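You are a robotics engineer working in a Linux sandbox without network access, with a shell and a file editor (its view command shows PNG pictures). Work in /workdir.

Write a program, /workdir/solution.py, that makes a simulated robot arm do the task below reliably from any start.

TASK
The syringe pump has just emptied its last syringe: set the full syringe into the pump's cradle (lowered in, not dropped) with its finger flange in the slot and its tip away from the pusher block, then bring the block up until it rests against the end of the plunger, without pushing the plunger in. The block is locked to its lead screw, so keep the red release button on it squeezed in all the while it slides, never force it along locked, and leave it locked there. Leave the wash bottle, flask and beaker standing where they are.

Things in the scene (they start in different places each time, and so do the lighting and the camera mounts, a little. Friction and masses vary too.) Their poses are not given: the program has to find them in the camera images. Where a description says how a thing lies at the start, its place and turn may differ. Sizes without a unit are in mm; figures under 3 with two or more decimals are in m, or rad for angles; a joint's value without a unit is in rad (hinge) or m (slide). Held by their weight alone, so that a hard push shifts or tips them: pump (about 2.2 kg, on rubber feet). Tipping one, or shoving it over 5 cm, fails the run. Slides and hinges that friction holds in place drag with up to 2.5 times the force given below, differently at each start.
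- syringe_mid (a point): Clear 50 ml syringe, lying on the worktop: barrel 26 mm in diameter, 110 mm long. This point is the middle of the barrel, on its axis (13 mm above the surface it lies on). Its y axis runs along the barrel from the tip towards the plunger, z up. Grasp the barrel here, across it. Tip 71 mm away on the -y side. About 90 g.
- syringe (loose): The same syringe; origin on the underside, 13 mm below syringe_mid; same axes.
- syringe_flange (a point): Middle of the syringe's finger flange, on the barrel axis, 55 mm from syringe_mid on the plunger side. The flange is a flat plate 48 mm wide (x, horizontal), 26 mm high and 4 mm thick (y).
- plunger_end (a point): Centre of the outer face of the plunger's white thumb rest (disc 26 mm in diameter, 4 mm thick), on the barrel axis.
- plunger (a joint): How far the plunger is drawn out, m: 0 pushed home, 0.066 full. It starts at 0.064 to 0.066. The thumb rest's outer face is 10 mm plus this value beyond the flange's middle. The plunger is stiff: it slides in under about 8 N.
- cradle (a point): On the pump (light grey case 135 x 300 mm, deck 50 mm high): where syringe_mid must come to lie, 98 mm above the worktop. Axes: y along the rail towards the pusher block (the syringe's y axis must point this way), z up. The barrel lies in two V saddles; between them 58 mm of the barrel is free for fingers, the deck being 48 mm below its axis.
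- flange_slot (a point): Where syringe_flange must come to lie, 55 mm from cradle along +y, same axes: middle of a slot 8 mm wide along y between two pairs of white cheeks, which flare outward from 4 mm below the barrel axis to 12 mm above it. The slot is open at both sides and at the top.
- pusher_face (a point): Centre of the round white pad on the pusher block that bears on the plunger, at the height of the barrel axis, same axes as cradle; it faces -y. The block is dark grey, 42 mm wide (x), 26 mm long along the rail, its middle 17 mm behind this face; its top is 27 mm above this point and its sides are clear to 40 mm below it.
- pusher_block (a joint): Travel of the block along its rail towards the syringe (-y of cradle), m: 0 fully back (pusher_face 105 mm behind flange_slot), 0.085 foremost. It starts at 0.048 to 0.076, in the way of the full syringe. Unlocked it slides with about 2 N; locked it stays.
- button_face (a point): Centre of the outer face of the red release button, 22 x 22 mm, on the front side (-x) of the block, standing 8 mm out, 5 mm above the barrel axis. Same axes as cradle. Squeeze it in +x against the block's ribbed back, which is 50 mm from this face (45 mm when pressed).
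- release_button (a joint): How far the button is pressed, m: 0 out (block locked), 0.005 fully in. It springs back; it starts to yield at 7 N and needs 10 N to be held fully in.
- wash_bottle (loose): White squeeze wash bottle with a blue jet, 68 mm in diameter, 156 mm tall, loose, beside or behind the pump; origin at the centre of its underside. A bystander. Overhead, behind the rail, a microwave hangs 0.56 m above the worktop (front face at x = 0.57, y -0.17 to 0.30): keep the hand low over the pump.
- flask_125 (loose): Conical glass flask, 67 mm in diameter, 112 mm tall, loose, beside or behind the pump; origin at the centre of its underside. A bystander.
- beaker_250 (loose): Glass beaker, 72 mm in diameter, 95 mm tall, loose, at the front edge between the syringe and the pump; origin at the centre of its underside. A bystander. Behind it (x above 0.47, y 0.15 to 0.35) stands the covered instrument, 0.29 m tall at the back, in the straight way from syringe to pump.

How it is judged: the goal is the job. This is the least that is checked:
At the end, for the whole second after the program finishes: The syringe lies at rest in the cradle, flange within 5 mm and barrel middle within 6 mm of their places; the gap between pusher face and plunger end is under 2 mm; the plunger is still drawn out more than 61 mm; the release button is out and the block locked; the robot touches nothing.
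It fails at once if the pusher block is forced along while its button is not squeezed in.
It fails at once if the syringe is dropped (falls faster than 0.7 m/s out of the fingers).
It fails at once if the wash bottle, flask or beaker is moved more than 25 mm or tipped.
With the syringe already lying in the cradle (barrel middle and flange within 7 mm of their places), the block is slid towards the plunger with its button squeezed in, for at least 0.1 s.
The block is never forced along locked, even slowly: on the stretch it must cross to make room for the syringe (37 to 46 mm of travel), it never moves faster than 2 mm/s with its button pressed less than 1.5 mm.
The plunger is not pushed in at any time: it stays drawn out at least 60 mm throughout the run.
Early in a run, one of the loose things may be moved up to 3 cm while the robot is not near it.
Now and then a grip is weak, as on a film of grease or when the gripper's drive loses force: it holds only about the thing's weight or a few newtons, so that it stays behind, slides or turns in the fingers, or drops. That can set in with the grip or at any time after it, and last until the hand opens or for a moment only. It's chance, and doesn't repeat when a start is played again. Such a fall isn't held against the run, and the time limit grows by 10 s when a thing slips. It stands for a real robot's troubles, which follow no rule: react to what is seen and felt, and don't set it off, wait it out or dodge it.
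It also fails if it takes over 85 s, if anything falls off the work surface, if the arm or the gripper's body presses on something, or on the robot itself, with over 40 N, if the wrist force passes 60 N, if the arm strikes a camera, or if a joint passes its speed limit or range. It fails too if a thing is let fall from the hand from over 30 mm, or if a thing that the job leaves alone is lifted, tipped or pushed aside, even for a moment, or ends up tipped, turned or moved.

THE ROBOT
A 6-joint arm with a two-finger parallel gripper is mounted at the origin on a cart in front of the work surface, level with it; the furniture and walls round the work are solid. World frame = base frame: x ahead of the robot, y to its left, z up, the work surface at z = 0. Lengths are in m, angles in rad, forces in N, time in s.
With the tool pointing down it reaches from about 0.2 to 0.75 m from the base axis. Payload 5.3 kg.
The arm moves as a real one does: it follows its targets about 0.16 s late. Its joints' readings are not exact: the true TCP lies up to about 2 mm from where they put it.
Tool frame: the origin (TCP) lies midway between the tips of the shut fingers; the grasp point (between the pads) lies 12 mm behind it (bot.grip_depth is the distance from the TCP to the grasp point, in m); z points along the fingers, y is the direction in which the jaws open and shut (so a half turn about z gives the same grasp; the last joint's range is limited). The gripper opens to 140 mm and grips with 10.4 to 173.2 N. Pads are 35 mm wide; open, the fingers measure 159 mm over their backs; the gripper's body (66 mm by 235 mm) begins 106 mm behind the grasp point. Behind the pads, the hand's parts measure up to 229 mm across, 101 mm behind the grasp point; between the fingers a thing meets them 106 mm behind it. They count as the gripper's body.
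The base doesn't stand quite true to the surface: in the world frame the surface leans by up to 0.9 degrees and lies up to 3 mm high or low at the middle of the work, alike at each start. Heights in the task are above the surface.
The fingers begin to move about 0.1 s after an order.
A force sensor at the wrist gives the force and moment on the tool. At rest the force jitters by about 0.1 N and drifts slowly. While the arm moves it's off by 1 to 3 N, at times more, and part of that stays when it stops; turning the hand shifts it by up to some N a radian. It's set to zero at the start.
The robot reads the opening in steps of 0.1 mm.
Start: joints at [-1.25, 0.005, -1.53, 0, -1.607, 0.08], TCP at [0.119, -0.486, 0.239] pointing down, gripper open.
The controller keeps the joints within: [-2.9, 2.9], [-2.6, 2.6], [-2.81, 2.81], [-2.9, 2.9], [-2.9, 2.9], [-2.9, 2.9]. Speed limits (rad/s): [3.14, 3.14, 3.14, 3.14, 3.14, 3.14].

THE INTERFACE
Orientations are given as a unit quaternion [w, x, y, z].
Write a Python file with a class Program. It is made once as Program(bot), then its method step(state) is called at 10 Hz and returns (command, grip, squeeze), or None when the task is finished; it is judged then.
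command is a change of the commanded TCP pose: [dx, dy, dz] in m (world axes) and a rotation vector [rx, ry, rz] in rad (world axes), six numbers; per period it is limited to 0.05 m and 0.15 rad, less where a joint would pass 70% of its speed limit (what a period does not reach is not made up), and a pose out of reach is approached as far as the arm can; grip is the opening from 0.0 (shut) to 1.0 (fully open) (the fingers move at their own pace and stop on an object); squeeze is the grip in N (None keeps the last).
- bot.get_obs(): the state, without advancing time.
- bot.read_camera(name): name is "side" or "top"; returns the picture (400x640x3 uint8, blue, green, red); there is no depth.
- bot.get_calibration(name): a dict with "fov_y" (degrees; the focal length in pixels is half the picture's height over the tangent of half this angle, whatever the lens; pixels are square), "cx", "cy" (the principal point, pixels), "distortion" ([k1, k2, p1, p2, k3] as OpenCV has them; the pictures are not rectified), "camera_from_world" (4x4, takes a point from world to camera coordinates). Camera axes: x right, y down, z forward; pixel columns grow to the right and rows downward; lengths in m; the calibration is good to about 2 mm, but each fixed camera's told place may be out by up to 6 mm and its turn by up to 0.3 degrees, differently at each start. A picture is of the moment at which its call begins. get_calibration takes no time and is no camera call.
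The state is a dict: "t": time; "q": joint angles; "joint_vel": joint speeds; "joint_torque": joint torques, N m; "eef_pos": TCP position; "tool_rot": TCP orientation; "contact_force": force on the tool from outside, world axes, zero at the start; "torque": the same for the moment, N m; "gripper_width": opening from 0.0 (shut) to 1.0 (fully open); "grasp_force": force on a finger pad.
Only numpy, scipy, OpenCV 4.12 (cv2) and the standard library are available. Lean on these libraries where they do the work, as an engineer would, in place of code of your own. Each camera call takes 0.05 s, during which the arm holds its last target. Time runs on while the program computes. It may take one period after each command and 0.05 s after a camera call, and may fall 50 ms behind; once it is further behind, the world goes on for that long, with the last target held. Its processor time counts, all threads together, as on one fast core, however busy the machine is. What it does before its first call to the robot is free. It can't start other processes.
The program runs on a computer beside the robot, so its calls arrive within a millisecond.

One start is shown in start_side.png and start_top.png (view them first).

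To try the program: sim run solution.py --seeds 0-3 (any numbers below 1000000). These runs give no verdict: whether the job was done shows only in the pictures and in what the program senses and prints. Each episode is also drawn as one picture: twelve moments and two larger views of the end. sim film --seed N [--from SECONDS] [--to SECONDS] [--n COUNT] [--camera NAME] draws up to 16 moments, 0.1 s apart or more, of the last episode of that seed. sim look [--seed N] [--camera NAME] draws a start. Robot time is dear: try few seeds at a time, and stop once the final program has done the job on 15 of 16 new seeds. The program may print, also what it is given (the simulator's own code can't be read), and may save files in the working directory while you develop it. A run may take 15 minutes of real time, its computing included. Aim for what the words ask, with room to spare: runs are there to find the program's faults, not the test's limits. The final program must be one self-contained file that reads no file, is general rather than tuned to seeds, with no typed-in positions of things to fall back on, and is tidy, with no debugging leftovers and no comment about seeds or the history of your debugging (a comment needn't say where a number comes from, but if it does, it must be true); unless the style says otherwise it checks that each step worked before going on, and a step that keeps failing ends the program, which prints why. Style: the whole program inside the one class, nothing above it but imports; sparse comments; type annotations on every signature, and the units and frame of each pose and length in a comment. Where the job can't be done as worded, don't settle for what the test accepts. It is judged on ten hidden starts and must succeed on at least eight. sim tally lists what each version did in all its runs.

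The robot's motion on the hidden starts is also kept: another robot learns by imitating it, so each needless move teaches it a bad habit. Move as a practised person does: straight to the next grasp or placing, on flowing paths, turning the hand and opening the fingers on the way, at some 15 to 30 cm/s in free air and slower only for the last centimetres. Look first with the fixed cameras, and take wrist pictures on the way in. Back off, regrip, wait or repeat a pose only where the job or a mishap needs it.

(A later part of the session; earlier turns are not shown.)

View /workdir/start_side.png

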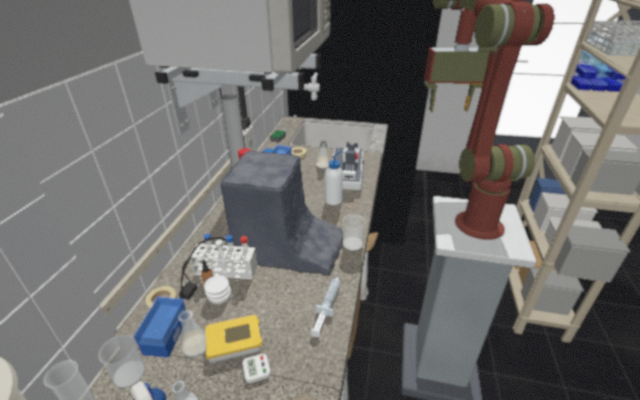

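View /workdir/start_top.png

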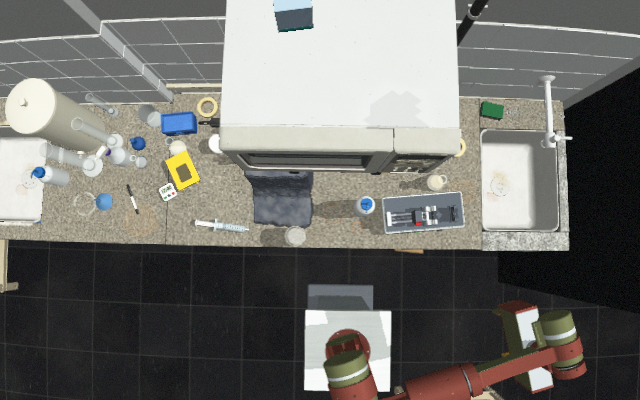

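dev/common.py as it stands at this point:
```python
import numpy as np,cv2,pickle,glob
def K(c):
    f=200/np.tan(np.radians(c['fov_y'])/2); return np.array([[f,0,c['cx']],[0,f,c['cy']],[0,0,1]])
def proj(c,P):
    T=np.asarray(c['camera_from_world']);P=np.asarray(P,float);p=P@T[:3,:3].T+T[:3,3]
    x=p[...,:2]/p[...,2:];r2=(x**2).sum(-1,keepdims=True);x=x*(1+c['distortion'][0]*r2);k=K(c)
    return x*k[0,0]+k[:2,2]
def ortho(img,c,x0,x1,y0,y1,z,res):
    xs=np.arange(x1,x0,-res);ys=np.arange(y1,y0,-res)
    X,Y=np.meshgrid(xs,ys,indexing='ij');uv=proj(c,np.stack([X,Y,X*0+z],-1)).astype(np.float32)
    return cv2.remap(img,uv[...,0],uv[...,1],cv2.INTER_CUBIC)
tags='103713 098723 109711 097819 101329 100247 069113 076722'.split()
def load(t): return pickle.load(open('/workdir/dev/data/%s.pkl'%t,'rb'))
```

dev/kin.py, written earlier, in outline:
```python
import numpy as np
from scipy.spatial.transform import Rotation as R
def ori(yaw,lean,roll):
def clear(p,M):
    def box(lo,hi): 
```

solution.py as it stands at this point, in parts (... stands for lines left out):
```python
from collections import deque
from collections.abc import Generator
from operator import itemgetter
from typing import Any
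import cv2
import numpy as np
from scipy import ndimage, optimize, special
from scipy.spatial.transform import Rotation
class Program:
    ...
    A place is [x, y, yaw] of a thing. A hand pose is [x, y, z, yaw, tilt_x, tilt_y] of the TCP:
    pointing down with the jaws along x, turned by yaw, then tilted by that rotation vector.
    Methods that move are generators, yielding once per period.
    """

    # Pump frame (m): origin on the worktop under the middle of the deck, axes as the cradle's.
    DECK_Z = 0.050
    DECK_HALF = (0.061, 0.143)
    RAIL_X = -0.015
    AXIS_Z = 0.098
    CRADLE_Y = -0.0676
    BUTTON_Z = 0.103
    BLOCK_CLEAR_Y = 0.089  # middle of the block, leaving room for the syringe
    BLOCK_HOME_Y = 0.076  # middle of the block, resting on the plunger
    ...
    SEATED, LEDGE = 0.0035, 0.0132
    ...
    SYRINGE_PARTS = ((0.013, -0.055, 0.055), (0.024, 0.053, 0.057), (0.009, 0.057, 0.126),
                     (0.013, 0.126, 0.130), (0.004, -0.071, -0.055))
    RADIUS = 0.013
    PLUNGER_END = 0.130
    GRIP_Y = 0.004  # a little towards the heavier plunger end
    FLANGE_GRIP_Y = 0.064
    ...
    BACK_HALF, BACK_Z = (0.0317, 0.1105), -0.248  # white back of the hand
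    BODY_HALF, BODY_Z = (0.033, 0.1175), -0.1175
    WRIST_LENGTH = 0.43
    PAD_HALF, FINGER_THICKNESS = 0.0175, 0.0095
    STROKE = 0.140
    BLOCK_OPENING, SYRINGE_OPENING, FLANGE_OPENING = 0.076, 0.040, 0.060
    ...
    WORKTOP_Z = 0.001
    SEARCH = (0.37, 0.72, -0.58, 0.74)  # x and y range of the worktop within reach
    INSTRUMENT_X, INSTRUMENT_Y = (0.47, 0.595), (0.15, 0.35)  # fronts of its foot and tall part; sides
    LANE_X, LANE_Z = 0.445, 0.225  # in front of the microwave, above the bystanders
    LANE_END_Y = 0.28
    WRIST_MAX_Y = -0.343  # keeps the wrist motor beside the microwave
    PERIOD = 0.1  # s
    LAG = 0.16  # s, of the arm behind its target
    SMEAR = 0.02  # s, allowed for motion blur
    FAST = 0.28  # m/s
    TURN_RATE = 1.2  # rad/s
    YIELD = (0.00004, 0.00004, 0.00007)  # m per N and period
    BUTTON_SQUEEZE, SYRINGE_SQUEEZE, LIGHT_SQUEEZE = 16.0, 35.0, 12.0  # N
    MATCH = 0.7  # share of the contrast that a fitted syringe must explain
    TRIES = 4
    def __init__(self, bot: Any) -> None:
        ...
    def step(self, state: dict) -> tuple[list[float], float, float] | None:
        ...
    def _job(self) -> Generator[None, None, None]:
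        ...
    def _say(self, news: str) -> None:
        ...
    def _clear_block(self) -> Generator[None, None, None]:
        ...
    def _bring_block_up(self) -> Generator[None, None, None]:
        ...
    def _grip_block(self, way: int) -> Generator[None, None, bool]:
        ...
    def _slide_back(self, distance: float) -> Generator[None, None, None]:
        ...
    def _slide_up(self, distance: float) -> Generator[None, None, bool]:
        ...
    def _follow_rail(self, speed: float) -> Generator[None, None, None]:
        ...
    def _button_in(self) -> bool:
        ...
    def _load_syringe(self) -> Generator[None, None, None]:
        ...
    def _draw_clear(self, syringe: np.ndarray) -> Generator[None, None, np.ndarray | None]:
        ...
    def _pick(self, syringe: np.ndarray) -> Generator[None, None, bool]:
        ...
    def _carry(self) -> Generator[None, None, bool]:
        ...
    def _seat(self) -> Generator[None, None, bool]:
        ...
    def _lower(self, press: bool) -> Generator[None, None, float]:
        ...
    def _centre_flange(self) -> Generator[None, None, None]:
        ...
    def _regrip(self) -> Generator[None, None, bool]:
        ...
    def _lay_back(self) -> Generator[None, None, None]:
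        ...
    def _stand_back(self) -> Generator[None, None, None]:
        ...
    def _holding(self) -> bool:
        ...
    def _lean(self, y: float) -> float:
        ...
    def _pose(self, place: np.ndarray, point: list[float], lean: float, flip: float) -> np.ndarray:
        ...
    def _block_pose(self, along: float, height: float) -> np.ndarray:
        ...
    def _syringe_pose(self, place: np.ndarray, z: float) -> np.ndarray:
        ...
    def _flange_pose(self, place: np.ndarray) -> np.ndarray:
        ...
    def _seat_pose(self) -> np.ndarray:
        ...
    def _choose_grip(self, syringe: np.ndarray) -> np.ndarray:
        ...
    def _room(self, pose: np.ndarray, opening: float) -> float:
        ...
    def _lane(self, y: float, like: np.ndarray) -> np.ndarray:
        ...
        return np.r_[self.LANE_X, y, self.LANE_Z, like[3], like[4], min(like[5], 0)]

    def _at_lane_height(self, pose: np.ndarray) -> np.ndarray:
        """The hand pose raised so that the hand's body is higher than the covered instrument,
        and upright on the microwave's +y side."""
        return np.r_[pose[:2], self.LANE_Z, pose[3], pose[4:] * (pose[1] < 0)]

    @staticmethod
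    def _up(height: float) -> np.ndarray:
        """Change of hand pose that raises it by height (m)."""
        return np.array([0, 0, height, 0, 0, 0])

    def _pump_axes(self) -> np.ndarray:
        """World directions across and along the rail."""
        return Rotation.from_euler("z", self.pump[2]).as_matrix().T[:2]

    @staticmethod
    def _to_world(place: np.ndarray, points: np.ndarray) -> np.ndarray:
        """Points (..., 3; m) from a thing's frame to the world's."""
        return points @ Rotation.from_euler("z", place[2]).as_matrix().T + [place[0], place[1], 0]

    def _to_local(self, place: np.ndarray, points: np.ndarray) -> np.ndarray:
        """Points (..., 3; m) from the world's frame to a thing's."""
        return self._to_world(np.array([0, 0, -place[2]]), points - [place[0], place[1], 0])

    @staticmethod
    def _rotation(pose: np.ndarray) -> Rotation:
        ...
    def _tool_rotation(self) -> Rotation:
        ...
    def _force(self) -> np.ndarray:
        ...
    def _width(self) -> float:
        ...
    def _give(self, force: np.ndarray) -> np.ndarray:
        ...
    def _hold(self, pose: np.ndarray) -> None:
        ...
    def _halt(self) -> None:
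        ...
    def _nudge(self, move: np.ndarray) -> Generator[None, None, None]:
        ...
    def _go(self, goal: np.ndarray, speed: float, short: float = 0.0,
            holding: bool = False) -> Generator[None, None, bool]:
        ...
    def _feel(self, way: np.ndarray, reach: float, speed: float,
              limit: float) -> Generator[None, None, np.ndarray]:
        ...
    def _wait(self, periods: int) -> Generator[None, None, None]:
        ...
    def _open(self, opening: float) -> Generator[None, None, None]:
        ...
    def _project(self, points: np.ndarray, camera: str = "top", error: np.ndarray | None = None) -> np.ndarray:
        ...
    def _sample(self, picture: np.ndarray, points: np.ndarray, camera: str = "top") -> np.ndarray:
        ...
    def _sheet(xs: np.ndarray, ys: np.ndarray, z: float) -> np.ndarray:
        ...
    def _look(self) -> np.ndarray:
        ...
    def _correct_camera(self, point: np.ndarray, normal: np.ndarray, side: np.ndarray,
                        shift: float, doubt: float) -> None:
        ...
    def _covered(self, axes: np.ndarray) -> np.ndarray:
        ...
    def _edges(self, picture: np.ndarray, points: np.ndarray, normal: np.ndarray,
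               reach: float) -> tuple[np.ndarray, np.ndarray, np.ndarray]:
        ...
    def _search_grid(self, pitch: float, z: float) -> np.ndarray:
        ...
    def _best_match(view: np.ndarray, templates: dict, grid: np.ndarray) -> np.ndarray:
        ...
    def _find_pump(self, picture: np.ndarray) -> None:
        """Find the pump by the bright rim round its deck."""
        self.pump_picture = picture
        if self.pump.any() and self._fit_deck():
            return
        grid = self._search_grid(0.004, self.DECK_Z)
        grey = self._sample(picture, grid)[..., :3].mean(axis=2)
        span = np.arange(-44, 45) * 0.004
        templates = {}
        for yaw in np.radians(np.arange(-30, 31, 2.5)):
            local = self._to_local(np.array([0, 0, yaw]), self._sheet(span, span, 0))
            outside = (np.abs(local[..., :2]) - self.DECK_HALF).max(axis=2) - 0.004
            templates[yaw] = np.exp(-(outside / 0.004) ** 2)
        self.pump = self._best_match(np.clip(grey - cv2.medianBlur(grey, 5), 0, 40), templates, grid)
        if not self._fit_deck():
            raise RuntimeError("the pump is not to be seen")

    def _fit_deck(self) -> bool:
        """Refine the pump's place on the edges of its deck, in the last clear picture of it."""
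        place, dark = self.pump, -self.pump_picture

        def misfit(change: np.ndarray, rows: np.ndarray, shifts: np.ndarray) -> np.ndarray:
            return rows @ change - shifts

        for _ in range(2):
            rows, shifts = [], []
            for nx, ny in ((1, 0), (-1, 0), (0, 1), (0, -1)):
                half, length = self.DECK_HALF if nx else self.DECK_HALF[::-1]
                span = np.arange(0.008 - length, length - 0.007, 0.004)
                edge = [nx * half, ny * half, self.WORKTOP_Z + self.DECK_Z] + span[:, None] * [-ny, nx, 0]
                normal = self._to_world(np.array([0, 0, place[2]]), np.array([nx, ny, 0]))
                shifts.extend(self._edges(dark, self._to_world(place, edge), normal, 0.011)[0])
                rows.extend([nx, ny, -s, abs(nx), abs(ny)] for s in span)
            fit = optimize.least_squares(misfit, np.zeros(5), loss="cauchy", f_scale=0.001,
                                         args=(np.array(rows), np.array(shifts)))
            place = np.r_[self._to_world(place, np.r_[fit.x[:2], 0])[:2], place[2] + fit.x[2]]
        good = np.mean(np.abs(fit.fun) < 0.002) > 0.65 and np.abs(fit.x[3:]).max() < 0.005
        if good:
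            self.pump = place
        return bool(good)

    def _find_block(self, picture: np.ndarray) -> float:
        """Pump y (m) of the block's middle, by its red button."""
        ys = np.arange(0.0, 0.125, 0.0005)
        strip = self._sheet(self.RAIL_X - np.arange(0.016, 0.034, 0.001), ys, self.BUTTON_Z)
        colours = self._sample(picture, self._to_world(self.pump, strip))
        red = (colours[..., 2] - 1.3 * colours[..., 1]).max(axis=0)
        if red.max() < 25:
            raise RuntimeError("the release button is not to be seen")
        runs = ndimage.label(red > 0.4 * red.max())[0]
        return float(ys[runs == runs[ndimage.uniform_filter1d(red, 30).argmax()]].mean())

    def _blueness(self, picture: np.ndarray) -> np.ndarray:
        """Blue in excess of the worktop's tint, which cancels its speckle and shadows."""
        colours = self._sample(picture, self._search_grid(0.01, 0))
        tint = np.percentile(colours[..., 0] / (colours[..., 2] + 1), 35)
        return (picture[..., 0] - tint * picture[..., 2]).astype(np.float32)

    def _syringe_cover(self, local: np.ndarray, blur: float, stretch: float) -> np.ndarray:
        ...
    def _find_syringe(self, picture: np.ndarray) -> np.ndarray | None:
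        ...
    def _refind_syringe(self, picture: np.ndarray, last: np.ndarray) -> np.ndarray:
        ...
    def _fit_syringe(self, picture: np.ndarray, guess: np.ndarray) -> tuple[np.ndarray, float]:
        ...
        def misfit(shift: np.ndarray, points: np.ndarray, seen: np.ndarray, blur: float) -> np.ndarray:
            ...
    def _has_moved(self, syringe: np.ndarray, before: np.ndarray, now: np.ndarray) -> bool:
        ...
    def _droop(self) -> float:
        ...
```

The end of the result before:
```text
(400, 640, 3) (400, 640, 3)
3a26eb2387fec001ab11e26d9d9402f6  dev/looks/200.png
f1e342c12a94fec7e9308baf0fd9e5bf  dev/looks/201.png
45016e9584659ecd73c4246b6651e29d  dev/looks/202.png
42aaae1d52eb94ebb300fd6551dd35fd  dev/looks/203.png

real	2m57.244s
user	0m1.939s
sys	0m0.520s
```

```bash
cd /workdir/dev; cat > l2.py <<'E'
from common import *
d=load(tags[0]);ref=d['top'][0]
sift=cv2.SIFT_create(contrastThreshold=.01);m=np.zeros((400,640),np.uint8);m[100:250,:200]=255;m[95:255,470:580]=255;m[175:250,200:470]=255
k0,d0=sift.detectAndCompute(ref,m)
for s in range(200,280):
    im=cv2.imread('looks/%d.png'%s);k,dd=sift.detectAndCompute(im,None)
    mm=[a for a,b in cv2.BFMatcher().knnMatch(d0,dd,2) if a.distance<.8*b.distance]
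    H,inl=cv2.estimateAffinePartial2D(np.float32([k[a.trainIdx].pt for a in mm]),np.float32([k0[a.queryIdx].pt for a in mm]),ransacReprojThreshold=1.5)
    cv2.imwrite('looks/w%d.png'%s,cv2.warpAffine(im,H,(640,400),flags=cv2.INTER_CUBIC))
E
python3 l2.py; cat > e1.py <<'E'
from common import *
import sys,os;sys.path.insert(0,'..')
import solution
from solution import Program
np.set_printoptions(precision=3,suppress=True,linewidth=200)
c0=load(tags[0])['top_cal']
ims=[(s,cv2.imread('looks/w%d.png'%s),c0) for s in [*range(21,57),*range(200,280)]]
for f in glob.glob('logs/*.pkl'):
    D=pickle.load(open(f,'rb'));ims.append((f[5:11],[x for x in D['pics'] if x[0]=='top'][0][2],D['cal']['top']))
ls=solution.optimize.least_squares;last=[]
def spy(*a,**k):
    r=ls(*a,**k);last[:]=[r];return r
solution.optimize.least_squares=spy
R=[];o=[]
for s,im,c in ims:
    p=Program(None);p.calibration={'top':c}
    pic=np.dstack([im.astype(np.float32),np.zeros((400,640),np.float32)])
    try: p._find_pump(pic);fr=np.mean(abs(last[0].fun)<.002);sz=last[0].x[3:]*1e3;by=p._find_block(pic)
    except RuntimeError as e: print(s,e,p.pump,np.mean(abs(last[0].fun)<.002),last[0].x[3:]);o.append(ortho(im,c,.35,.72,-.55,.7,0,.002));continue
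    y=p._find_syringe(pic)
    if y is None: print(s,'no syringe');o.append(ortho(im,c,.35,.72,-.55,.7,0,.002));continue
    m=p._fit_syringe(pic,y)[1]
    R.append([*p.pump,fr,*sz,by,*y,m])
    if fr<.8 or m<.85 or not .01<by<.06 or p.pump[0]>.575 or abs(sz).max()>2.5: print(s,np.array(R[-1]));o.append(ortho(im,c,.35,.72,-.55,.7,0,.002))
R=np.array(R);print(R.min(0),R.max(0),sep='\n');np.save('R.npy',R)
while len(o)%3:o.append(o[0]*0)
cv2.imwrite('a.png',np.vstack([np.hstack(o[i:i+3]) for i in range(0,min(len(o),30),3)]))
E
python3 e1.py
```

View /workdir/dev/a.png

```text
53 [ 0.498 -0.343  0.222  0.974  0.262  3.714  0.058  0.419  0.333 -0.024  0.97 ]
54 [ 0.473 -0.217  0.117  0.921 -1.128 -0.939  0.057  0.521  0.422  0.387  0.8  ]
200 [ 0.587 -0.17  -0.002  0.853 -0.659 -0.132  0.045  0.44   0.422 -0.341  0.965]
202 [ 0.577 -0.176  0.144  0.874 -0.963 -0.331  0.051  0.514  0.453  0.358  0.969]
212 [ 0.583 -0.259  0.176  0.958 -0.493  0.545  0.054  0.44   0.347 -0.012  0.949]
248 [ 0.577 -0.147  0.177  0.9   -0.574 -0.329  0.039  0.465  0.486 -0.219  0.973]
252 [ 0.576 -0.22   0.11   0.826 -0.127 -0.702  0.046  0.529  0.427 -0.286  0.855]
253 [ 0.542 -0.144  0.151  0.968 -0.749  0.379  0.061  0.521  0.433  0.023  0.834]
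255 [ 0.577 -0.171  0.115  0.9   -0.291  0.22   0.044  0.45   0.434 -0.249  0.965]
267 [ 0.475 -0.164 -0.056  0.863  0.149  2.717  0.047  0.458  0.423 -0.816  0.962]
133331 the pump is not to be seen [0.614 0.136 0.   ] 0.5473684210526316 [-0.003  0.   ]
089287 [ 0.578 -0.213  0.161  0.989 -0.207 -0.86   0.051  0.478  0.452 -0.838  0.965]
064069 [ 0.477 -0.347  0.055  0.826 -0.747  0.816  0.06   0.455  0.463 -0.878  0.969]
[ 0.459 -0.355 -0.059  0.8   -1.612 -1.546  0.03   0.411  0.319 -1.404  0.8  ]
[ 0.587 -0.144  0.243  1.     0.262  3.714  0.061  0.544  0.509  0.68   0.983]
```

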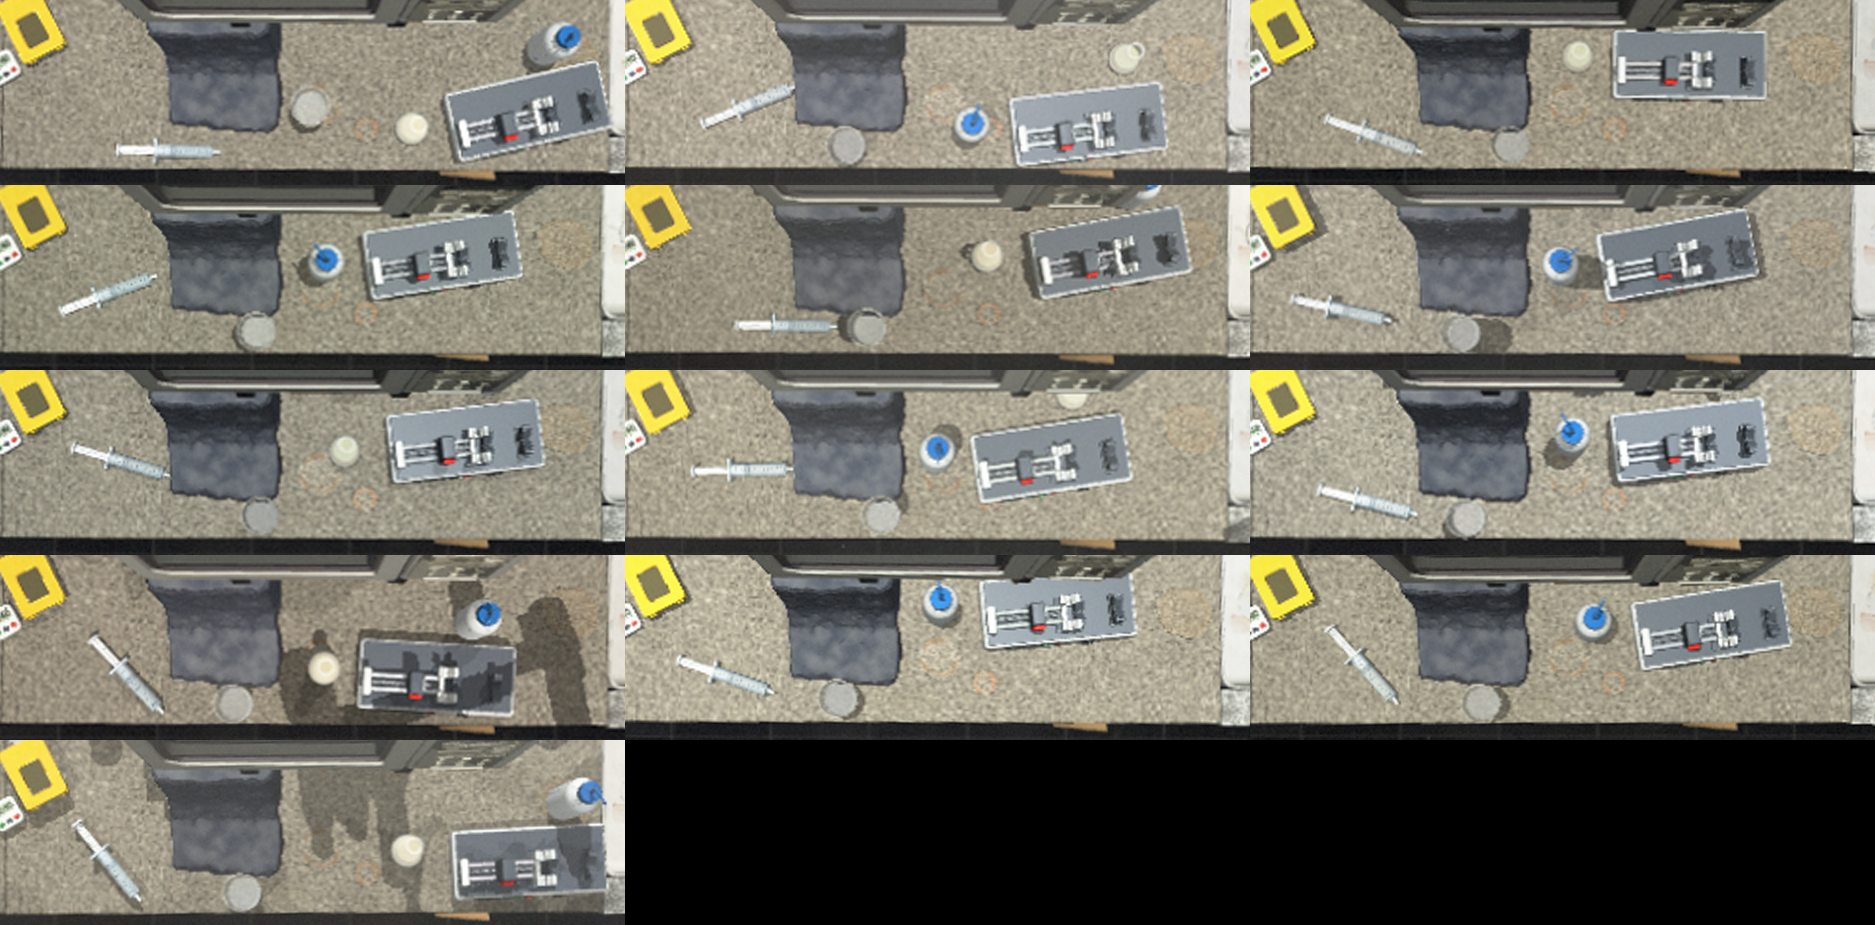

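```bash
cd /workdir; cat > dev/edit8.py <<'E'
s=open('/workdir/solution.py').read()
def rep(a,b):
    global s
    assert s.count(a)==1,a
    s=s.replace(a,b)
rep('''"""Find the pump by the bright rim round its deck."""''','''"""Find the pump by the bright rim round its deck, near its red button."""''')
rep('''        grey = self._sample(picture, grid)[..., :3].mean(axis=2)
''','''        colours = self._sample(picture, grid)
        grey = colours[..., :3].mean(axis=2)
        red = np.uint8((self._redness(colours) > 25) & (colours[..., 3] == 0))
        rims = np.clip(grey - cv2.medianBlur(grey, 5), 0, 30) * cv2.dilate(red, np.ones((71, 121)))
''')
rep("self._best_match(np.clip(grey - cv2.medianBlur(grey, 5), 0, 40), templates, grid)","self._best_match(rims, templates, grid)")
rep('''        colours = self._sample(picture, self._to_world(self.pump, strip))
        red = (colours[..., 2] - 1.3 * colours[..., 1]).max(axis=0)
''','''        red = self._redness(self._sample(picture, self._to_world(self.pump, strip))).max(axis=0)
''')
rep('''    def _blueness(''','''    @staticmethod
    def _redness(colours: np.ndarray) -> np.ndarray:
        return colours[..., 2] - 1.3 * colours[..., 1]

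    def _blueness(''')
rep('''        """Refine the pump's place on the edges of its deck, in the last clear picture of it."""''','''        """Refine the pump's place on the edges of its deck, in the last clear picture of it.
        The edges away from the camera count for less, as they may be hidden."""''')
rep('''            for nx, ny in ((1, 0), (-1, 0), (0, 1), (0, -1)):''','''            for nx, ny, pitch in ((1, 0, 0.006), (-1, 0, 0.004), (0, 1, 0.003), (0, -1, 0.0045)):''')
rep("length - 0.007, 0.004)","length - 0.007, pitch)")
rep("rows.extend([nx, ny, -s, abs(nx), abs(ny)] for s in span)","rows.extend([nx, ny, -s] for s in span)")
rep("misfit, np.zeros(5), loss","misfit, np.zeros(3), loss")
rep("good = np.mean(np.abs(fit.fun) < 0.002) > 0.65 and np.abs(fit.x[3:]).max() < 0.005","good = np.mean(np.abs(fit.fun) < 0.002) > 0.6")
rep("DECK_HALF = (0.061, 0.143)","DECK_HALF = (0.0604, 0.1427)")
open('/workdir/solution.py','w').write(s)
E
cp solution.py dev/sol_v13.py; cp dev/R.npy dev/R0.npy; python3 dev/edit8.py; cd dev; sed -i 's/sz=last\[0\].x\[3:\]\*1e3/sz=np.zeros(2)/' e1.py; python3 e1.py; python3 -c "
import numpy as np
print(np.median(np.load('R0.npy')[:,4:6],0))"
cat > d6.py <<'E'
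from common import *
import sys,os;sys.path.insert(0,'..')
import solution,sol_v13
np.set_printoptions(precision=1,suppress=True,linewidth=200,floatmode='fixed',sign=' ')
rows=[]
for f in sorted(glob.glob('logs/*.pkl'),key=os.path.getmtime):
    D=pickle.load(open(f,'rb'));P=[x for x in D['pics'] if x[0]=='top']
    if len(P)<9 or f[5:11] in('089445','089287'): continue
    r=[]
    for m in (sol_v13,solution):
        p=m.Program(None);p.calibration=D['cal'];p.camera_error=P[-1][3]
        p._find_pump(np.dstack([P[0][2].astype(np.float32),np.zeros((400,640),np.float32)]))
        r+=[*p._to_local(D['pump'],np.r_[p.pump[:2],0])[:2]*1e3,(p.pump[2]-D['pump'][2])*1e3,p._find_block(P[-1][2].astype(np.float32))*1e3]
    print(f,np.array(r));rows.append(r)
print(np.mean(rows,0),np.std(rows,0).round(2).tolist())
E
python3 d6.py
```

```text
24 [ 0.54  -0.174  0.079  0.799  0.     0.     0.047  0.437  0.485 -0.414  0.963]
31 [ 0.489 -0.238  0.087  0.736  0.     0.     0.04   0.447  0.41  -0.893  0.967]
54 [ 0.473 -0.217  0.118  0.856  0.     0.     0.057  0.521  0.422  0.387  0.8  ]
200 [ 0.587 -0.17  -0.003  0.868  0.     0.     0.045  0.44   0.422 -0.341  0.965]
202 [ 0.578 -0.176  0.145  0.845  0.     0.     0.051  0.514  0.453  0.358  0.969]
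204 [ 0.492 -0.161 -0.003  0.856  0.     0.     0.061  0.479  0.431  0.116  0.91 ]
209 [ 0.477 -0.232 -0.058  0.77   0.     0.     0.058  0.431  0.361 -0.406  0.963]
212 [ 0.583 -0.259  0.176  0.937  0.     0.     0.054  0.44   0.347 -0.012  0.949]
224 [ 0.47  -0.283 -0.028  0.787  0.     0.     0.041  0.481  0.466 -0.997  0.96 ]
228 [ 0.554 -0.324  0.027  0.718  0.     0.     0.039  0.503  0.463  0.465  0.961]
239 [ 0.49  -0.282 -0.006  0.782  0.     0.     0.058  0.455  0.398 -0.61   0.968]
248 [ 0.577 -0.146  0.177  0.885  0.     0.     0.039  0.465  0.486 -0.219  0.973]
252 [ 0.575 -0.22   0.109  0.793  0.     0.     0.046  0.529  0.427 -0.286  0.855]
253 [ 0.542 -0.144  0.151  0.937  0.     0.     0.061  0.521  0.433  0.023  0.834]
255 [ 0.577 -0.171  0.115  0.856  0.     0.     0.044  0.45   0.434 -0.249  0.965]
261 [ 0.47  -0.313 -0.001  0.747  0.     0.     0.04   0.445  0.48  -0.798  0.966]
267 [ 0.475 -0.163 -0.057  0.644  0.     0.     0.046  0.458  0.423 -0.816  0.962]
088860 [ 0.528 -0.2   -0.049  0.764  0.     0.     0.057  0.427  0.371 -0.125  0.956]
133331 [ 0.609 -0.158  0.092  0.672  0.     0.     0.049  0.469  0.469 -0.331  0.972]
089287 [ 0.578 -0.213  0.16   0.96   0.     0.     0.051  0.478  0.452 -0.838  0.965]
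083263 [ 0.494 -0.235  0.088  0.77   0.     0.     0.039  0.45   0.414 -0.889  0.968]
109562 [ 0.533 -0.166  0.087  0.77   0.     0.     0.047  0.425  0.491 -0.408  0.963]
[ 0.459 -0.354 -0.058  0.644  0.     0.     0.03   0.411  0.319 -1.404  0.8  ]
[ 0.609 -0.144  0.243  1.     0.     0.     0.061  0.544  0.509  0.68   0.983]
[-0.60749674 -0.12374173]
logs/098723.pkl [ 0.6 -0.1  0.3 89.8  0.6 -0.3  0.5 90.2]
logs/103713.pkl [-0.3 -0.1  1.0 91.5 -0.2 -0.4  1.4 91.5]
logs/097819.pkl [  0.3   0.1   0.3  88.8   0.2   0.1   0.2  89.0]
logs/109711.pkl [-1.5  0.1  4.7 90.2 -1.4 -1.0  4.8 91.5]
logs/101329.pkl [ 0.3 -0.1  0.6 90.5  0.4 -0.4  0.3 90.8]
logs/100247.pkl [-1.6  0.3  9.4 90.8 -1.5  0.2  8.6 90.8]
logs/069113.pkl [  0.0   0.1   1.5  91.2   0.0   0.1   1.4  91.2]
logs/076722.pkl [-0.9  0.5  7.0 90.8 -0.9  0.2  6.9 91.0]
logs/071868.pkl [-0.8 -0.2  3.3 76.0 -0.8 -0.3  3.7 76.0]
logs/087483.pkl [-1.1 -0.2  4.6 75.5 -1.0 -0.6  4.3 76.0]
logs/064069.pkl [-0.1  0.0 -0.3 74.8 -0.1  0.7  0.7 74.2]
logs/058230.pkl [-0.2 -0.1  2.0 76.5 -0.1  0.2  2.1 76.3]
logs/088860.pkl [-0.3 -0.5  2.0 74.0 -0.1  0.2  3.1 73.3]
logs/093146.pkl [-1.5 -0.3  4.4 76.0 -1.6 -0.4  4.4 76.0]
logs/092594.pkl [ 0.0 -0.0  0.3 73.8  0.2 -0.2  0.2 73.8]
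logs/083906.pkl [ 0.0  0.1 -0.1 74.8 -0.1  0.1 -1.4 74.8]
logs/083263.pkl [-0.5  0.1  2.8 73.8 -0.6 -0.3  2.8 74.3]
logs/109562.pkl [-0.2  0.1  3.2 75.8 -0.1  0.1  3.4 75.8]
logs/109316.pkl [-0.0  0.0  0.2 75.3 -0.0  0.4 -0.1 75.0]
logs/093916.pkl [-0.8 -0.2  1.5 76.0 -0.9  0.3  0.8 75.5]
logs/086849.pkl [-0.2 -0.0  1.1 75.8 -0.1  0.2  0.8 75.5]
logs/056219.pkl [-0.1 -0.1  0.0 78.3 -0.2  1.2 -1.7 76.8]
logs/084783.pkl [-0.5 -0.2  2.3 89.8 -0.6 -0.2  2.9 89.8]
logs/096058.pkl [-0.5 -0.1  4.8 76.0 -0.5 -0.1  3.9 76.0]
logs/090008.pkl [-0.1  0.1  0.7 74.5 -0.2  0.1 -0.8 74.5]
logs/088974.pkl [-0.2 -0.1  1.2 75.0 -0.3 -0.1  0.2 75.0]
logs/107405.pkl [-0.3 -0.1  2.5 75.8 -0.3  0.1  2.0 75.5]
[-0.4 -0.0  2.3 80.4 -0.4 -0.0  2.1 80.4] [0.54, 0.19, 2.29, 7.12, 0.55, 0.42, 2.4, 7.32]
```

```bash
cd /workdir; sed -i 's/np.abs(fit.fun) < 0.002) > 0.6/np.abs(fit.fun) < 0.003) > 0.6/' solution.py; cd dev; sed -i 's/<\.002/<.003/g' e1.py; python3 e1.py | tail -2; cat > mc3.py <<'E'
src=open('mc.py').read().split('rng=')[0].replace("pose[1]))","pose[1]));BB.append(np.r_[B,pose[:3]+g2@M.T,F])")
g2=__import__('numpy').stack(__import__('numpy').meshgrid(__import__('numpy').linspace(-.033,.033,7),__import__('numpy').linspace(-.1175,.1175,40),[-.1175]),-1).reshape(-1,3)
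exec(src)
c0=load(tags[0])['top_cal'];RR=np.load('R.npy');rows=[]
ims=[(s,cv2.imread('looks/w%d.png'%s),c0) for s in [*range(21,57),*range(200,280)]]
D=pickle.load(open('logs/133331.pkl','rb'));ims.append((105,D['pics'][1][2],D['cal']['top']))
for s,im,c in ims:
    p=Program(None);p.calibration={'top':c};pic=np.dstack([im.astype(np.float32),np.zeros((400,640),np.float32)])
    p._find_pump(pic);sy=p._find_syringe(pic)
    G=p._sheet(np.arange(.37,.8,.002),np.arange(-.6,.2,.002),.17);col=p._sample(pic,G);m=(col[...,0]>1.7*col[...,2])&(col[...,0]>110)
    BB=[];cl,ys,t,o,lean=run(p.pump,sy);A=np.concatenate(BB)
    if m.sum()>80:
        dist=cv2.distanceTransform(m.astype(np.uint8),cv2.DIST_L2,5);cap=G[np.unravel_index(dist.argmax(),dist.shape)]
        r=np.hypot(*(A[:,:2]-cap[:2]).T)
        cyl=lambda rad,h:np.hypot(np.maximum(r-rad,0),np.maximum(A[:,2]-h,0)).min()
        b=(min(cyl(.034,.14),cyl(.018,.175)),cyl(.035,.205));loc=p._to_local(p.pump,cap)[:2]
    else:b=(1,1);loc=None
    rows.append((*cl,*b,'drawing' in o,'Stopped' in o))
    if cl[0]<.012 or b[1]<.02 or 'Stopped' in o or cl[1]<.009:print(s,p.pump,sy,(cl*1e3).round(),ys[0].round(3),'bottle',loc,np.round(np.array(b)*1e3),'Stopped' in o)
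rows=np.array(rows);print(rows.min(0),rows[:,5:].mean(0))
E
python3 mc3.py
```

```text
[ 0.459 -0.354 -0.058  0.764  0.     0.     0.03   0.411  0.319 -1.404  0.8  ]
[ 0.609 -0.144  0.243  1.     0.     0.     0.061  0.544  0.509  0.68   0.983]
21 [ 0.515 -0.327  0.073] [ 0.452  0.474 -0.234] [ 25.  58. 104.] -0.153 bottle [ 0.116 -0.11 ] [34.  4.] False
22 [ 0.529 -0.293  0.137] [ 0.473  0.456 -0.216] [21. 48. 86.] -0.154 bottle [ 0.103 -0.054] [22.  0.] False
25 [ 0.483 -0.344  0.047] [ 0.467  0.467 -0.883] [26. 49. 85.] -0.278 bottle [ 0.111 -0.072] [33.  4.] False
26 [ 0.522 -0.287  0.156] [ 0.46   0.417 -0.849] [21. 29. 36.] -0.151 bottle [0.026 0.222] [53. 20.] False
27 [ 0.465 -0.174  0.037] [0.475 0.426 0.404] [26. 32. 45.] -0.182 bottle [0.025 0.22 ] [43. 12.] False
28 [ 0.53  -0.207 -0.058] [ 0.433  0.366 -0.132] [25. 46. 21.] -0.212 bottle [ 0.123 -0.08 ] [21.  0.] False
29 [ 0.519 -0.315  0.018] [ 0.448  0.405 -0.66 ] [25. 32. 27.] -0.151 bottle [ 0.115 -0.099] [34.  4.] False
30 [ 0.5   -0.239  0.002] [ 0.49   0.43  -0.682] [23. 19. 50.] -0.245 bottle [ 0.108 -0.059] [11.  0.] False
31 [ 0.489 -0.238  0.087] [ 0.447  0.41  -0.893] [23. 47. 33.] -0.246 bottle [ 0.113 -0.098] [32.  2.] False
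33 [ 0.473 -0.243  0.012] [ 0.441  0.433 -0.506] [25. 57. 57.] -0.25 bottle [ 0.1   -0.057] [11.  0.] False
35 [ 0.508 -0.179  0.229] [0.543 0.454 0.531] [17. 35. 69.] -0.054 bottle [ 0.101 -0.106] [28.  0.] False
36 [ 0.473 -0.208  0.06 ] [ 0.485  0.446 -1.08 ] [25. 26. 62.] -0.215 bottle [ 0.116 -0.087] [24.  0.] False
38 [ 0.505 -0.179  0.131] [ 0.438  0.396 -0.539] [22. 42. 22.] -0.187 bottle [ 0.12  -0.075] [11.  0.] False
39 [ 0.461 -0.312  0.027] [ 0.485  0.429 -0.04 ] [26. 39. 64.] -0.274 bottle [0.034 0.233] [45. 15.] False
41 [ 0.52  -0.205  0.194] [ 0.511  0.445 -0.109] [19. 16. 72.] -0.067 bottle [0.033 0.229] [47. 14.] False
42 [ 0.494 -0.243  0.152] [ 0.465  0.495 -0.317] [ 23.  56. 120.] -0.251 bottle [ 0.121 -0.095] [33.  3.] False
43 [ 0.489 -0.281  0.196] [ 0.435  0.492 -0.45 ] [ 24.  60. 118.] -0.145 bottle [0.039 0.232] [46. 12.] False
44 [ 0.518 -0.268  0.236] [0.444 0.364 0.149] [20. 39. 24.] -0.132 bottle [ 0.13  -0.109] [36.  4.] False
45 [ 0.504 -0.331  0.189] [0.441 0.355 0.132] [26. 39. 21.] -0.28 bottle [ 0.123 -0.089] [34.  4.] False
46 [ 0.475 -0.182  0.128] [0.432 0.355 0.117] [23. 41. 26.] -0.04 bottle [ 0.115 -0.055] [0. 0.] False
47 [ 0.491 -0.187 -0.028] [ 0.447  0.434 -0.548] [26. 52. 51.] -0.193 bottle [ 0.117 -0.082] [15.  0.] False
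50 [ 0.504 -0.216  0.237] [ 0.433  0.426 -0.397] [21. 59. 51.] -0.223 bottle [0.043 0.23 ] [45. 11.] False
53 [ 0.497 -0.339  0.219] [ 0.419  0.333 -0.024] [26. 57. 21.] -0.156 bottle [ 0.121 -0.061] [29.  0.] False
54 [ 0.473 -0.217  0.118] [0.521 0.422 0.387] [24. 34. 45.] -0.225 bottle [0.025 0.232] [45. 14.] False
201 [ 0.471 -0.271  0.121] [0.533 0.444 0.574] [25. 52. 67.] -0.27 bottle [ 0.123 -0.087] [34.  4.] False
203 [ 0.487 -0.354  0.012] [0.518 0.437 0.309] [26. 51. 65.] -0.275 bottle [ 0.109 -0.045] [19.  0.] False
204 [ 0.492 -0.161 -0.003] [0.479 0.431 0.116] [24. 21. 73.] -0.167 bottle [0.019 0.221] [46. 13.] False
205 [ 0.463 -0.284  0.052] [ 0.439  0.355 -0.194] [26. 36. 21.] -0.272 bottle [0.033 0.239] [45. 14.] False
209 [ 0.477 -0.232 -0.058] [ 0.431  0.361 -0.406] [28. 38. 22.] -0.239 bottle [ 0.119 -0.073] [20.  0.] False
210 [ 0.477 -0.23   0.126] [ 0.449  0.461 -0.265] [24. 55. 86.] -0.091 bottle [0.022 0.233] [44. 13.] False
211 [ 0.496 -0.259  0.134] [0.512 0.465 0.125] [22. 51. 97.] -0.12 bottle [0.033 0.215] [45. 14.] False
213 [ 0.494 -0.287  0.059] [ 0.44   0.483 -0.669] [ 25.  60. 105.] -0.274 bottle [ 0.101 -0.049] [19.  0.] False
215 [ 0.48  -0.315  0.197] [ 0.467  0.467 -0.218] [25. 53. 97.] -0.156 bottle [ 0.13  -0.057] [31.  3.] False
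216 [ 0.512 -0.195  0.12 ] [ 0.442  0.509 -0.693] [ 21.  59. 124.] -0.201 bottle [0.018 0.222] [53. 19.] False
217 [ 0.511 -0.259  0.135] [ 0.524  0.41  -1.404] [21. 16. 29.] -0.12 bottle [ 0.11  -0.044] [13.  0.] False
219 [ 0.522 -0.328  0.24 ] [ 0.438  0.438 -0.398] [25. 58. 65.] -0.156 bottle [ 0.113 -0.095] [34.  4.] False
221 [ 0.526 -0.224  0.02 ] [ 0.505  0.439 -1.305] [21. 27. 57.] -0.23 bottle [ 0.107 -0.05 ] [6. 0.] False
222 [ 0.498 -0.171  0.208] [ 0.449  0.46  -0.363] [21. 56. 77.] -0.189 bottle [ 0.111 -0.067] [0. 0.] False
223 [ 0.479 -0.262  0.032] [0.441 0.397 0.016] [25. 38. 33.] -0.261 bottle [0.006 0.232] [44. 13.] False
224 [ 0.47  -0.283 -0.028] [ 0.481  0.466 -0.997] [26. 37. 84.] -0.282 bottle [0.014 0.247] [50. 19.] False
226 [ 0.476 -0.302 -0.017] [0.437 0.41  0.017] [25. 48. 47.] -0.276 bottle [0.02  0.222] [46. 14.] False
227 [ 0.468 -0.298  0.053] [ 0.486  0.431 -0.753] [26. 22. 51.] -0.273 bottle [ 0.107 -0.092] [34.  4.] False
228 [ 0.554 -0.324  0.027] [0.503 0.463 0.465] [24. 53. 88.] -0.159 bottle [ 0.114 -0.089] [34.  4.] False
230 [ 0.488 -0.311  0.242] [0.544 0.458 0.335] [25. 52. 85.] -0.154 bottle [0.015 0.215] [45. 13.] False
231 [ 0.525 -0.244  0.064] [ 0.466  0.384 -0.873] [ 22.  93. 172.] -0.102 bottle [ 0.111 -0.074] [22.  0.] True
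232 [ 0.5   -0.322  0.015] [ 0.445  0.428 -0.621] [26. 47. 50.] -0.157 bottle [0.015 0.229] [52. 19.] False
233 [ 0.547 -0.279  0.071] [ 0.434  0.443 -0.264] [21. 60. 73.] -0.139 bottle [ 0.105 -0.063] [23.  0.] False
234 [ 0.479 -0.202 -0.01 ] [0.438 0.348 0.137] [26. 37. 25.] -0.209 bottle [ 0.112 -0.056] [1. 0.] False
235 [ 0.476 -0.254 -0.033] [0.51  0.439 0.205] [26. 50. 69.] -0.253 bottle [ 0.112 -0.07 ] [22.  0.] False
236 [ 0.49  -0.33   0.164] [ 0.411  0.372 -0.067] [25. 60. 31.] -0.158 bottle [ 0.112 -0.075] [34.  4.] False
237 [ 0.507 -0.284  0.182] [0.49  0.441 0.094] [22. 49. 75.] -0.148 bottle [0.043 0.218] [49. 16.] False
238 [ 0.477 -0.238  0.12 ] [ 0.458  0.439 -0.638] [24. 46. 59.] -0.247 bottle [0.025 0.221] [43. 10.] False
239 [ 0.49  -0.282 -0.006] [ 0.455  0.398 -0.61 ] [24. 24. 20.] -0.281 bottle [ 0.105 -0.097] [34.  4.] False
241 [ 0.497 -0.294  0.07 ] [ 0.477  0.441 -0.66 ] [25. 41. 62.] -0.281 bottle [ 0.124 -0.055] [27.  0.] False
243 [ 0.537 -0.224  0.22 ] [0.521 0.45  0.265] [17. 51. 76.] -0.087 bottle [ 0.111 -0.105] [32.  2.] False
244 [ 0.504 -0.312 -0.051] [ 0.445  0.434 -0.116] [26. 51. 67.] -0.273 bottle [ 0.119 -0.056] [26.  0.] False
246 [ 0.516 -0.324  0.159] [ 0.462  0.452 -0.651] [25. 53. 73.] -0.159 bottle [ 0.12  -0.086] [34.  4.] False
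247 [ 0.469 -0.182  0.116] [ 0.48   0.452 -0.298] [24. 22. 71.] -0.04 bottle [0.026 0.222] [42. 11.] False
249 [ 0.47  -0.176 -0.051] [ 0.432  0.355 -0.105] [31. 45. 23.] -0.182 bottle [ 0.115 -0.089] [15.  0.] False
250 [ 0.459 -0.159  0.006] [ 0.446  0.45  -0.659] [27. 57. 64.] -0.165 bottle [ 0.106 -0.086] [5. 0.] False
254 [ 0.465 -0.304 -0.01 ] [ 0.48   0.444 -1.06 ] [26. 26. 61.] -0.278 bottle [ 0.107 -0.045] [19.  0.] False
256 [ 0.505 -0.152  0.079] [0.49  0.461 0.331] [21. 42. 76.] -0.009 bottle [ 0.115 -0.111] [24.  0.] False
257 [ 0.496 -0.313  0.229] [ 0.455  0.467 -1.119] [24. 60. 86.] -0.156 bottle [ 0.12  -0.055] [26.  0.] False
260 [ 0.526 -0.347 -0.034] [ 0.446  0.499 -0.427] [ 26.  58. 124.] -0.28 bottle [ 0.122 -0.057] [27.  0.] False
261 [ 0.47  -0.313 -0.001] [ 0.445  0.48  -0.798] [ 26.  61. 100.] -0.275 bottle [ 0.11  -0.073] [34.  4.] False
262 [ 0.491 -0.221  0.182] [ 0.46   0.406 -1.058] [22. 47. 25.] -0.088 bottle [0.029 0.227] [44. 10.] False
263 [ 0.488 -0.221  0.118] [ 0.464  0.453 -0.754] [22. 47. 70.] -0.229 bottle [0.014 0.221] [42.  9.] False
265 [ 0.476 -0.21   0.163] [ 0.473  0.442 -0.884] [23. 29. 58.] -0.218 bottle [ 0.116 -0.096] [31.  1.] False
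266 [ 0.463 -0.191  0.016] [ 0.447  0.442 -0.249] [26. 48. 64.] -0.197 bottle [ 0.121 -0.107] [29.  0.] False
267 [ 0.475 -0.163 -0.057] [ 0.458  0.423 -0.816] [32. 35. 38.] -0.168 bottle [ 0.105 -0.065] [0. 0.] False
268 [ 0.491 -0.169  0.117] [ 0.431  0.406 -0.334] [22. 56. 33.] -0.178 bottle [0.026 0.232] [42.  9.] False
269 [ 0.489 -0.22   0.209] [ 0.451  0.467 -0.406] [22. 57. 88.] -0.227 bottle [ 0.122 -0.083] [27.  1.] False
270 [ 0.464 -0.274  0.019] [ 0.452  0.388 -0.888] [26. 40. 11.] -0.272 bottle [ 0.104 -0.068] [25.  0.] False
271 [ 0.464 -0.178  0.016] [ 0.446  0.34  -0.31 ] [26. 21. 22.] -0.185 bottle [0.032 0.232] [42. 11.] False
272 [ 0.494 -0.32   0.15 ] [ 0.417  0.359 -0.042] [25. 60. 24.] -0.159 bottle [ 0.122 -0.059] [29.  0.] False
273 [ 0.55  -0.296  0.209] [ 0.431  0.345 -0.041] [20. 47. 10.] -0.15 bottle [ 0.108 -0.064] [28.  0.] False
275 [ 0.487 -0.239 -0.052] [ 0.483  0.415 -0.849] [26.  8. 32.] -0.245 bottle [ 0.113 -0.077] [23.  0.] False
276 [ 0.501 -0.231  0.199] [0.513 0.46  0.382] [20. 52. 83.] -0.093 bottle [0.025 0.228] [46. 15.] False
277 [ 0.511 -0.292 -0.05 ] [ 0.425  0.409 -0.236] [25. 60. 44.] -0.277 bottle [ 0.105 -0.111] [34.  4.] False
278 [ 0.53  -0.278  0.118] [0.527 0.46  0.187] [20. 51. 91.] -0.139 bottle [0.011 0.234] [50. 16.] False
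279 [ 0.535 -0.214 -0.009] [ 0.452  0.406 -0.853] [22. 40. 25.] -0.219 bottle [ 0.118 -0.115] [31.  1.] False
[0.014 0.008 0.009 0.    0.    0.    0.   ] [0.128 0.009]
```

```bash
cd /workdir/dev; cat > b1.py <<'E'
from common import *
import sys;sys.path.insert(0,'..')
from solution import Program
o=[]
for t in ('086849','109316','133331','056219'):
    D=pickle.load(open('logs/%s.pkl'%t,'rb'));p=Program(None);p.calibration=D['cal']
    side,top=D['pics'][0][2],D['pics'][1][2]
    G=p._sheet(np.arange(.37,.8,.001),np.arange(-.6,.2,.001),.15);col=p._sample(top.astype(np.float32),G);m=(col[...,0]>1.7*col[...,2])&(col[...,0]>110)
    dist=cv2.distanceTransform(m.astype(np.uint8),cv2.DIST_L2,5);cap=G[np.unravel_index(dist.argmax(),dist.shape)];print(cap,dist.max())
    xs=cap[0]+np.arange(.07,-.07,-.0004);zs=np.arange(.24,-.02,-.0004)
    V=np.stack(np.broadcast_arrays(xs[None,:],cap[1],zs[:,None]),-1);im=p._sample(side,V,'side')
    for z in (0,.1,.156,.175,.2):cv2.line(im,(0,int((.24-z)/.0004)),(60,int((.24-z)/.0004)),(0,0,255),1)
    T=p._sample(top,p._sheet(xs,cap[1]+np.arange(.07,-.07,-.0004),.15))
    o.append(np.vstack([im[:650,:350],T[:350,:350]]))
cv2.imwrite('a.png',np.hstack(o))
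E
python3 b1.py
```

View /workdir/dev/a.png

```text
[ 0.648 -0.41   0.15 ] 18.975197
[ 0.577 -0.306  0.15 ] 10.393799
[0.614 0.072 0.15 ] 18.575197
[ 0.575 -0.136  0.15 ] 10.7876
```

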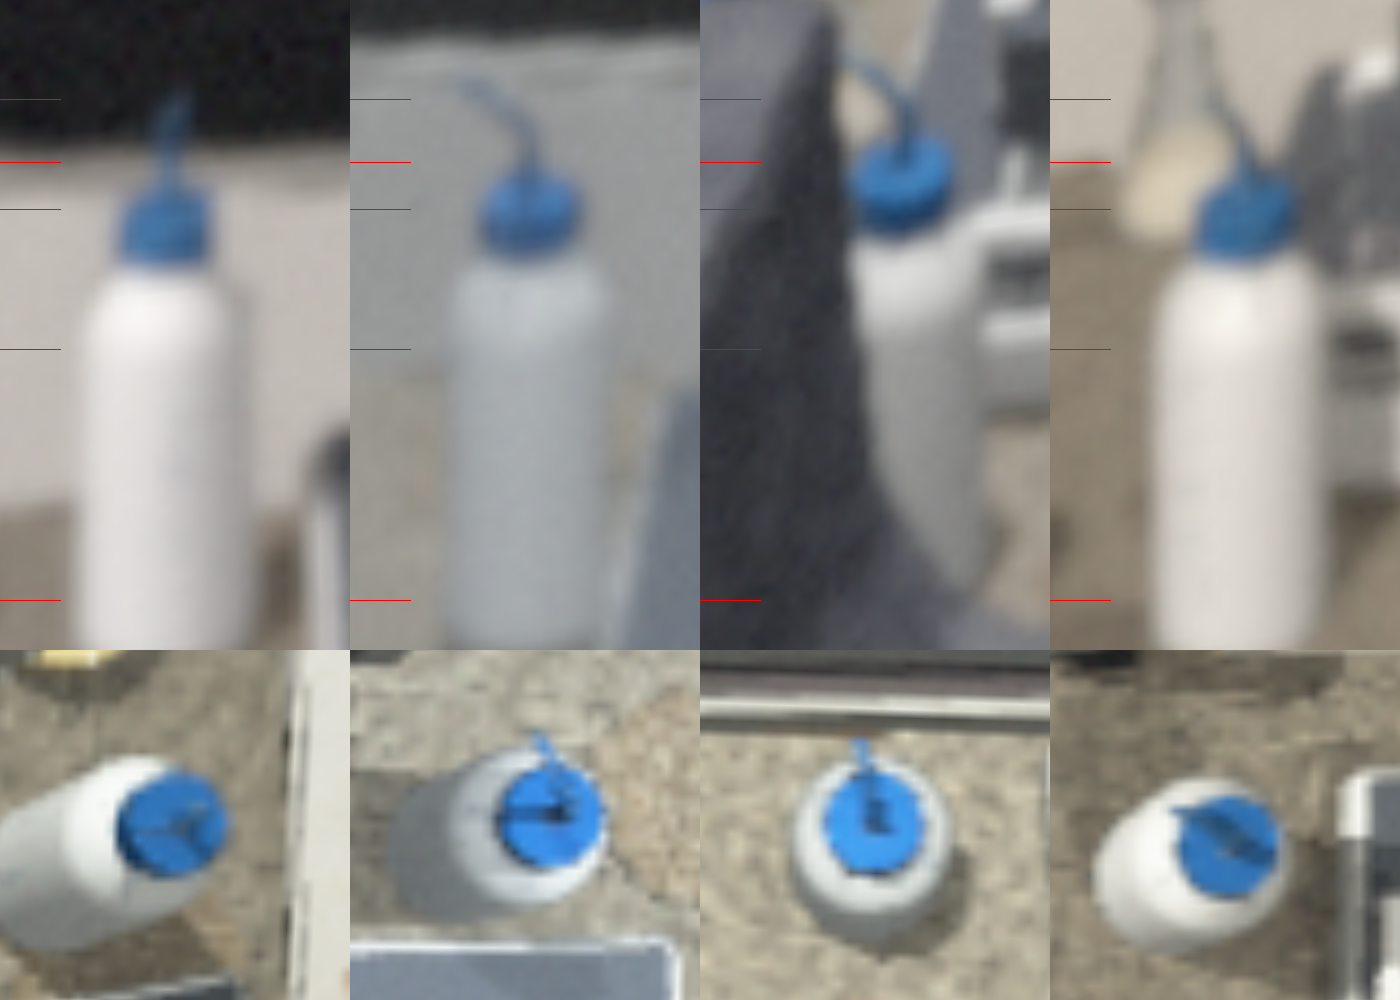

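```bash
cd /workdir/dev; cat > b2.py <<'E'
from kin import *
np.set_printoptions(linewidth=220)
leans=np.array([0,.1,.2,.25,.33,.4,.45,.5,.55,.6,.65,.7]);print(leans)
for x in (.46,.48,.5,.52,.54):
  for y in (-.155,-.19,-.23):
    out=[]
    for yaw in (-.05,.2):
      c,s=np.cos(yaw),np.sin(yaw);w=lambda yy,z:np.array([x-.017*c-yy*s,y-.017*s+yy*c,z])
      out+=[np.array([int(1000*min(clear(w(yy,z),ori(yaw,l,0)) for yy in (.03,.06,.1) for z in zs)) for l in leans]) for zs in ((.094,.13,.164),)]
    print(x,y,*out,'now %.2f'%np.arcsin((y+.089+.343)/.43))
E
python3 b2.py
```

```text
[0.   0.1  0.2  0.25 0.33 0.4  0.45 0.5  0.55 0.6  0.65 0.7 ]
0.46 -0.155 [60 49 39 35 29 29 30 28 35 46 61 78] [65 44 26 17  4  4 10  5 11 28 42 56] now 0.70
0.46 -0.19 [ 50  40  32  29  28  27  31  42  55  71  87 104] [56 37 19 11 10 12 13 24 38 52 67 84] now 0.60
0.46 -0.23 [ 41  32  29  27  26  40  54  69  86 103 121 139] [ 46  29  22  18  17  29  42  55  70  86 104 122] now 0.49
0.48 -0.155 [41 30 21 17 11 10 11 11 18 32 49 66] [46 26  7  0 -9 -9 -5 -7  6 20 31 46] now 0.70
0.48 -0.19 [32 22 14 10  9  9 14 27 42 59 76 95] [37 18  1 -4 -2 -4  0 13 27 43 60 78] now 0.60
0.48 -0.23 [ 22  14  11  10   7  25  41  58  75  93 112 132] [ 28  10   4   4   1  16  31  45  62  80  98 118] now 0.49
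0.5 -0.155 [21 11  2 -1 -4 -4 -5 -5  4 21 38 55] [ 27   7 -10 -17 -19 -16 -24  -8   5  11  21  40] now 0.70
0.5 -0.19 [13  3 -3 -6 -4 -6  1 14 31 49 67 87] [ 18   0 -16 -14 -13 -16  -3   4  18  36  55  75] now 0.60
0.5 -0.23 [  4  -3  -7  -5  -4  12  30  48  66  86 105 126] [ 10  -7 -13  -7  -7   6  21  38  57  76  96 116] now 0.49
0.52 -0.155 [  2  -7 -15 -19 -20 -18 -22 -13   0  10  28  47] [  8 -11 -28 -36 -38 -35 -27  -9   0   0  18  39] now 0.70
0.52 -0.19 [ -5 -14 -21 -21 -20 -19  -8   5  22  41  61  81] [  0 -18 -32 -31 -30 -18  -4   0  14  34  54  74] now 0.60
0.52 -0.23 [-14 -21 -22 -22 -15   3  21  40  60  80 101 122] [ -8 -25 -22 -24 -14   0  15  34  55  75  95 115] now 0.49
0.54 -0.155 [-16 -25 -33 -36 -37 -37 -29 -14  -1   1  21  43] [-10 -29 -45 -46 -42 -48 -28 -12  -9  -2  17  38] now 0.70
0.54 -0.19 [-24 -32 -35 -38 -38 -23  -9  -1  15  36  58  79] [-18 -36 -42 -41 -43 -18  -7  -7  13  33  53  74] now 0.60
0.54 -0.23 [-32 -40 -37 -40 -18  -2  14  35  57  78  99 120] [-27 -36 -35 -40 -14  -6  13  34  54  74  94 114] now 0.49
```

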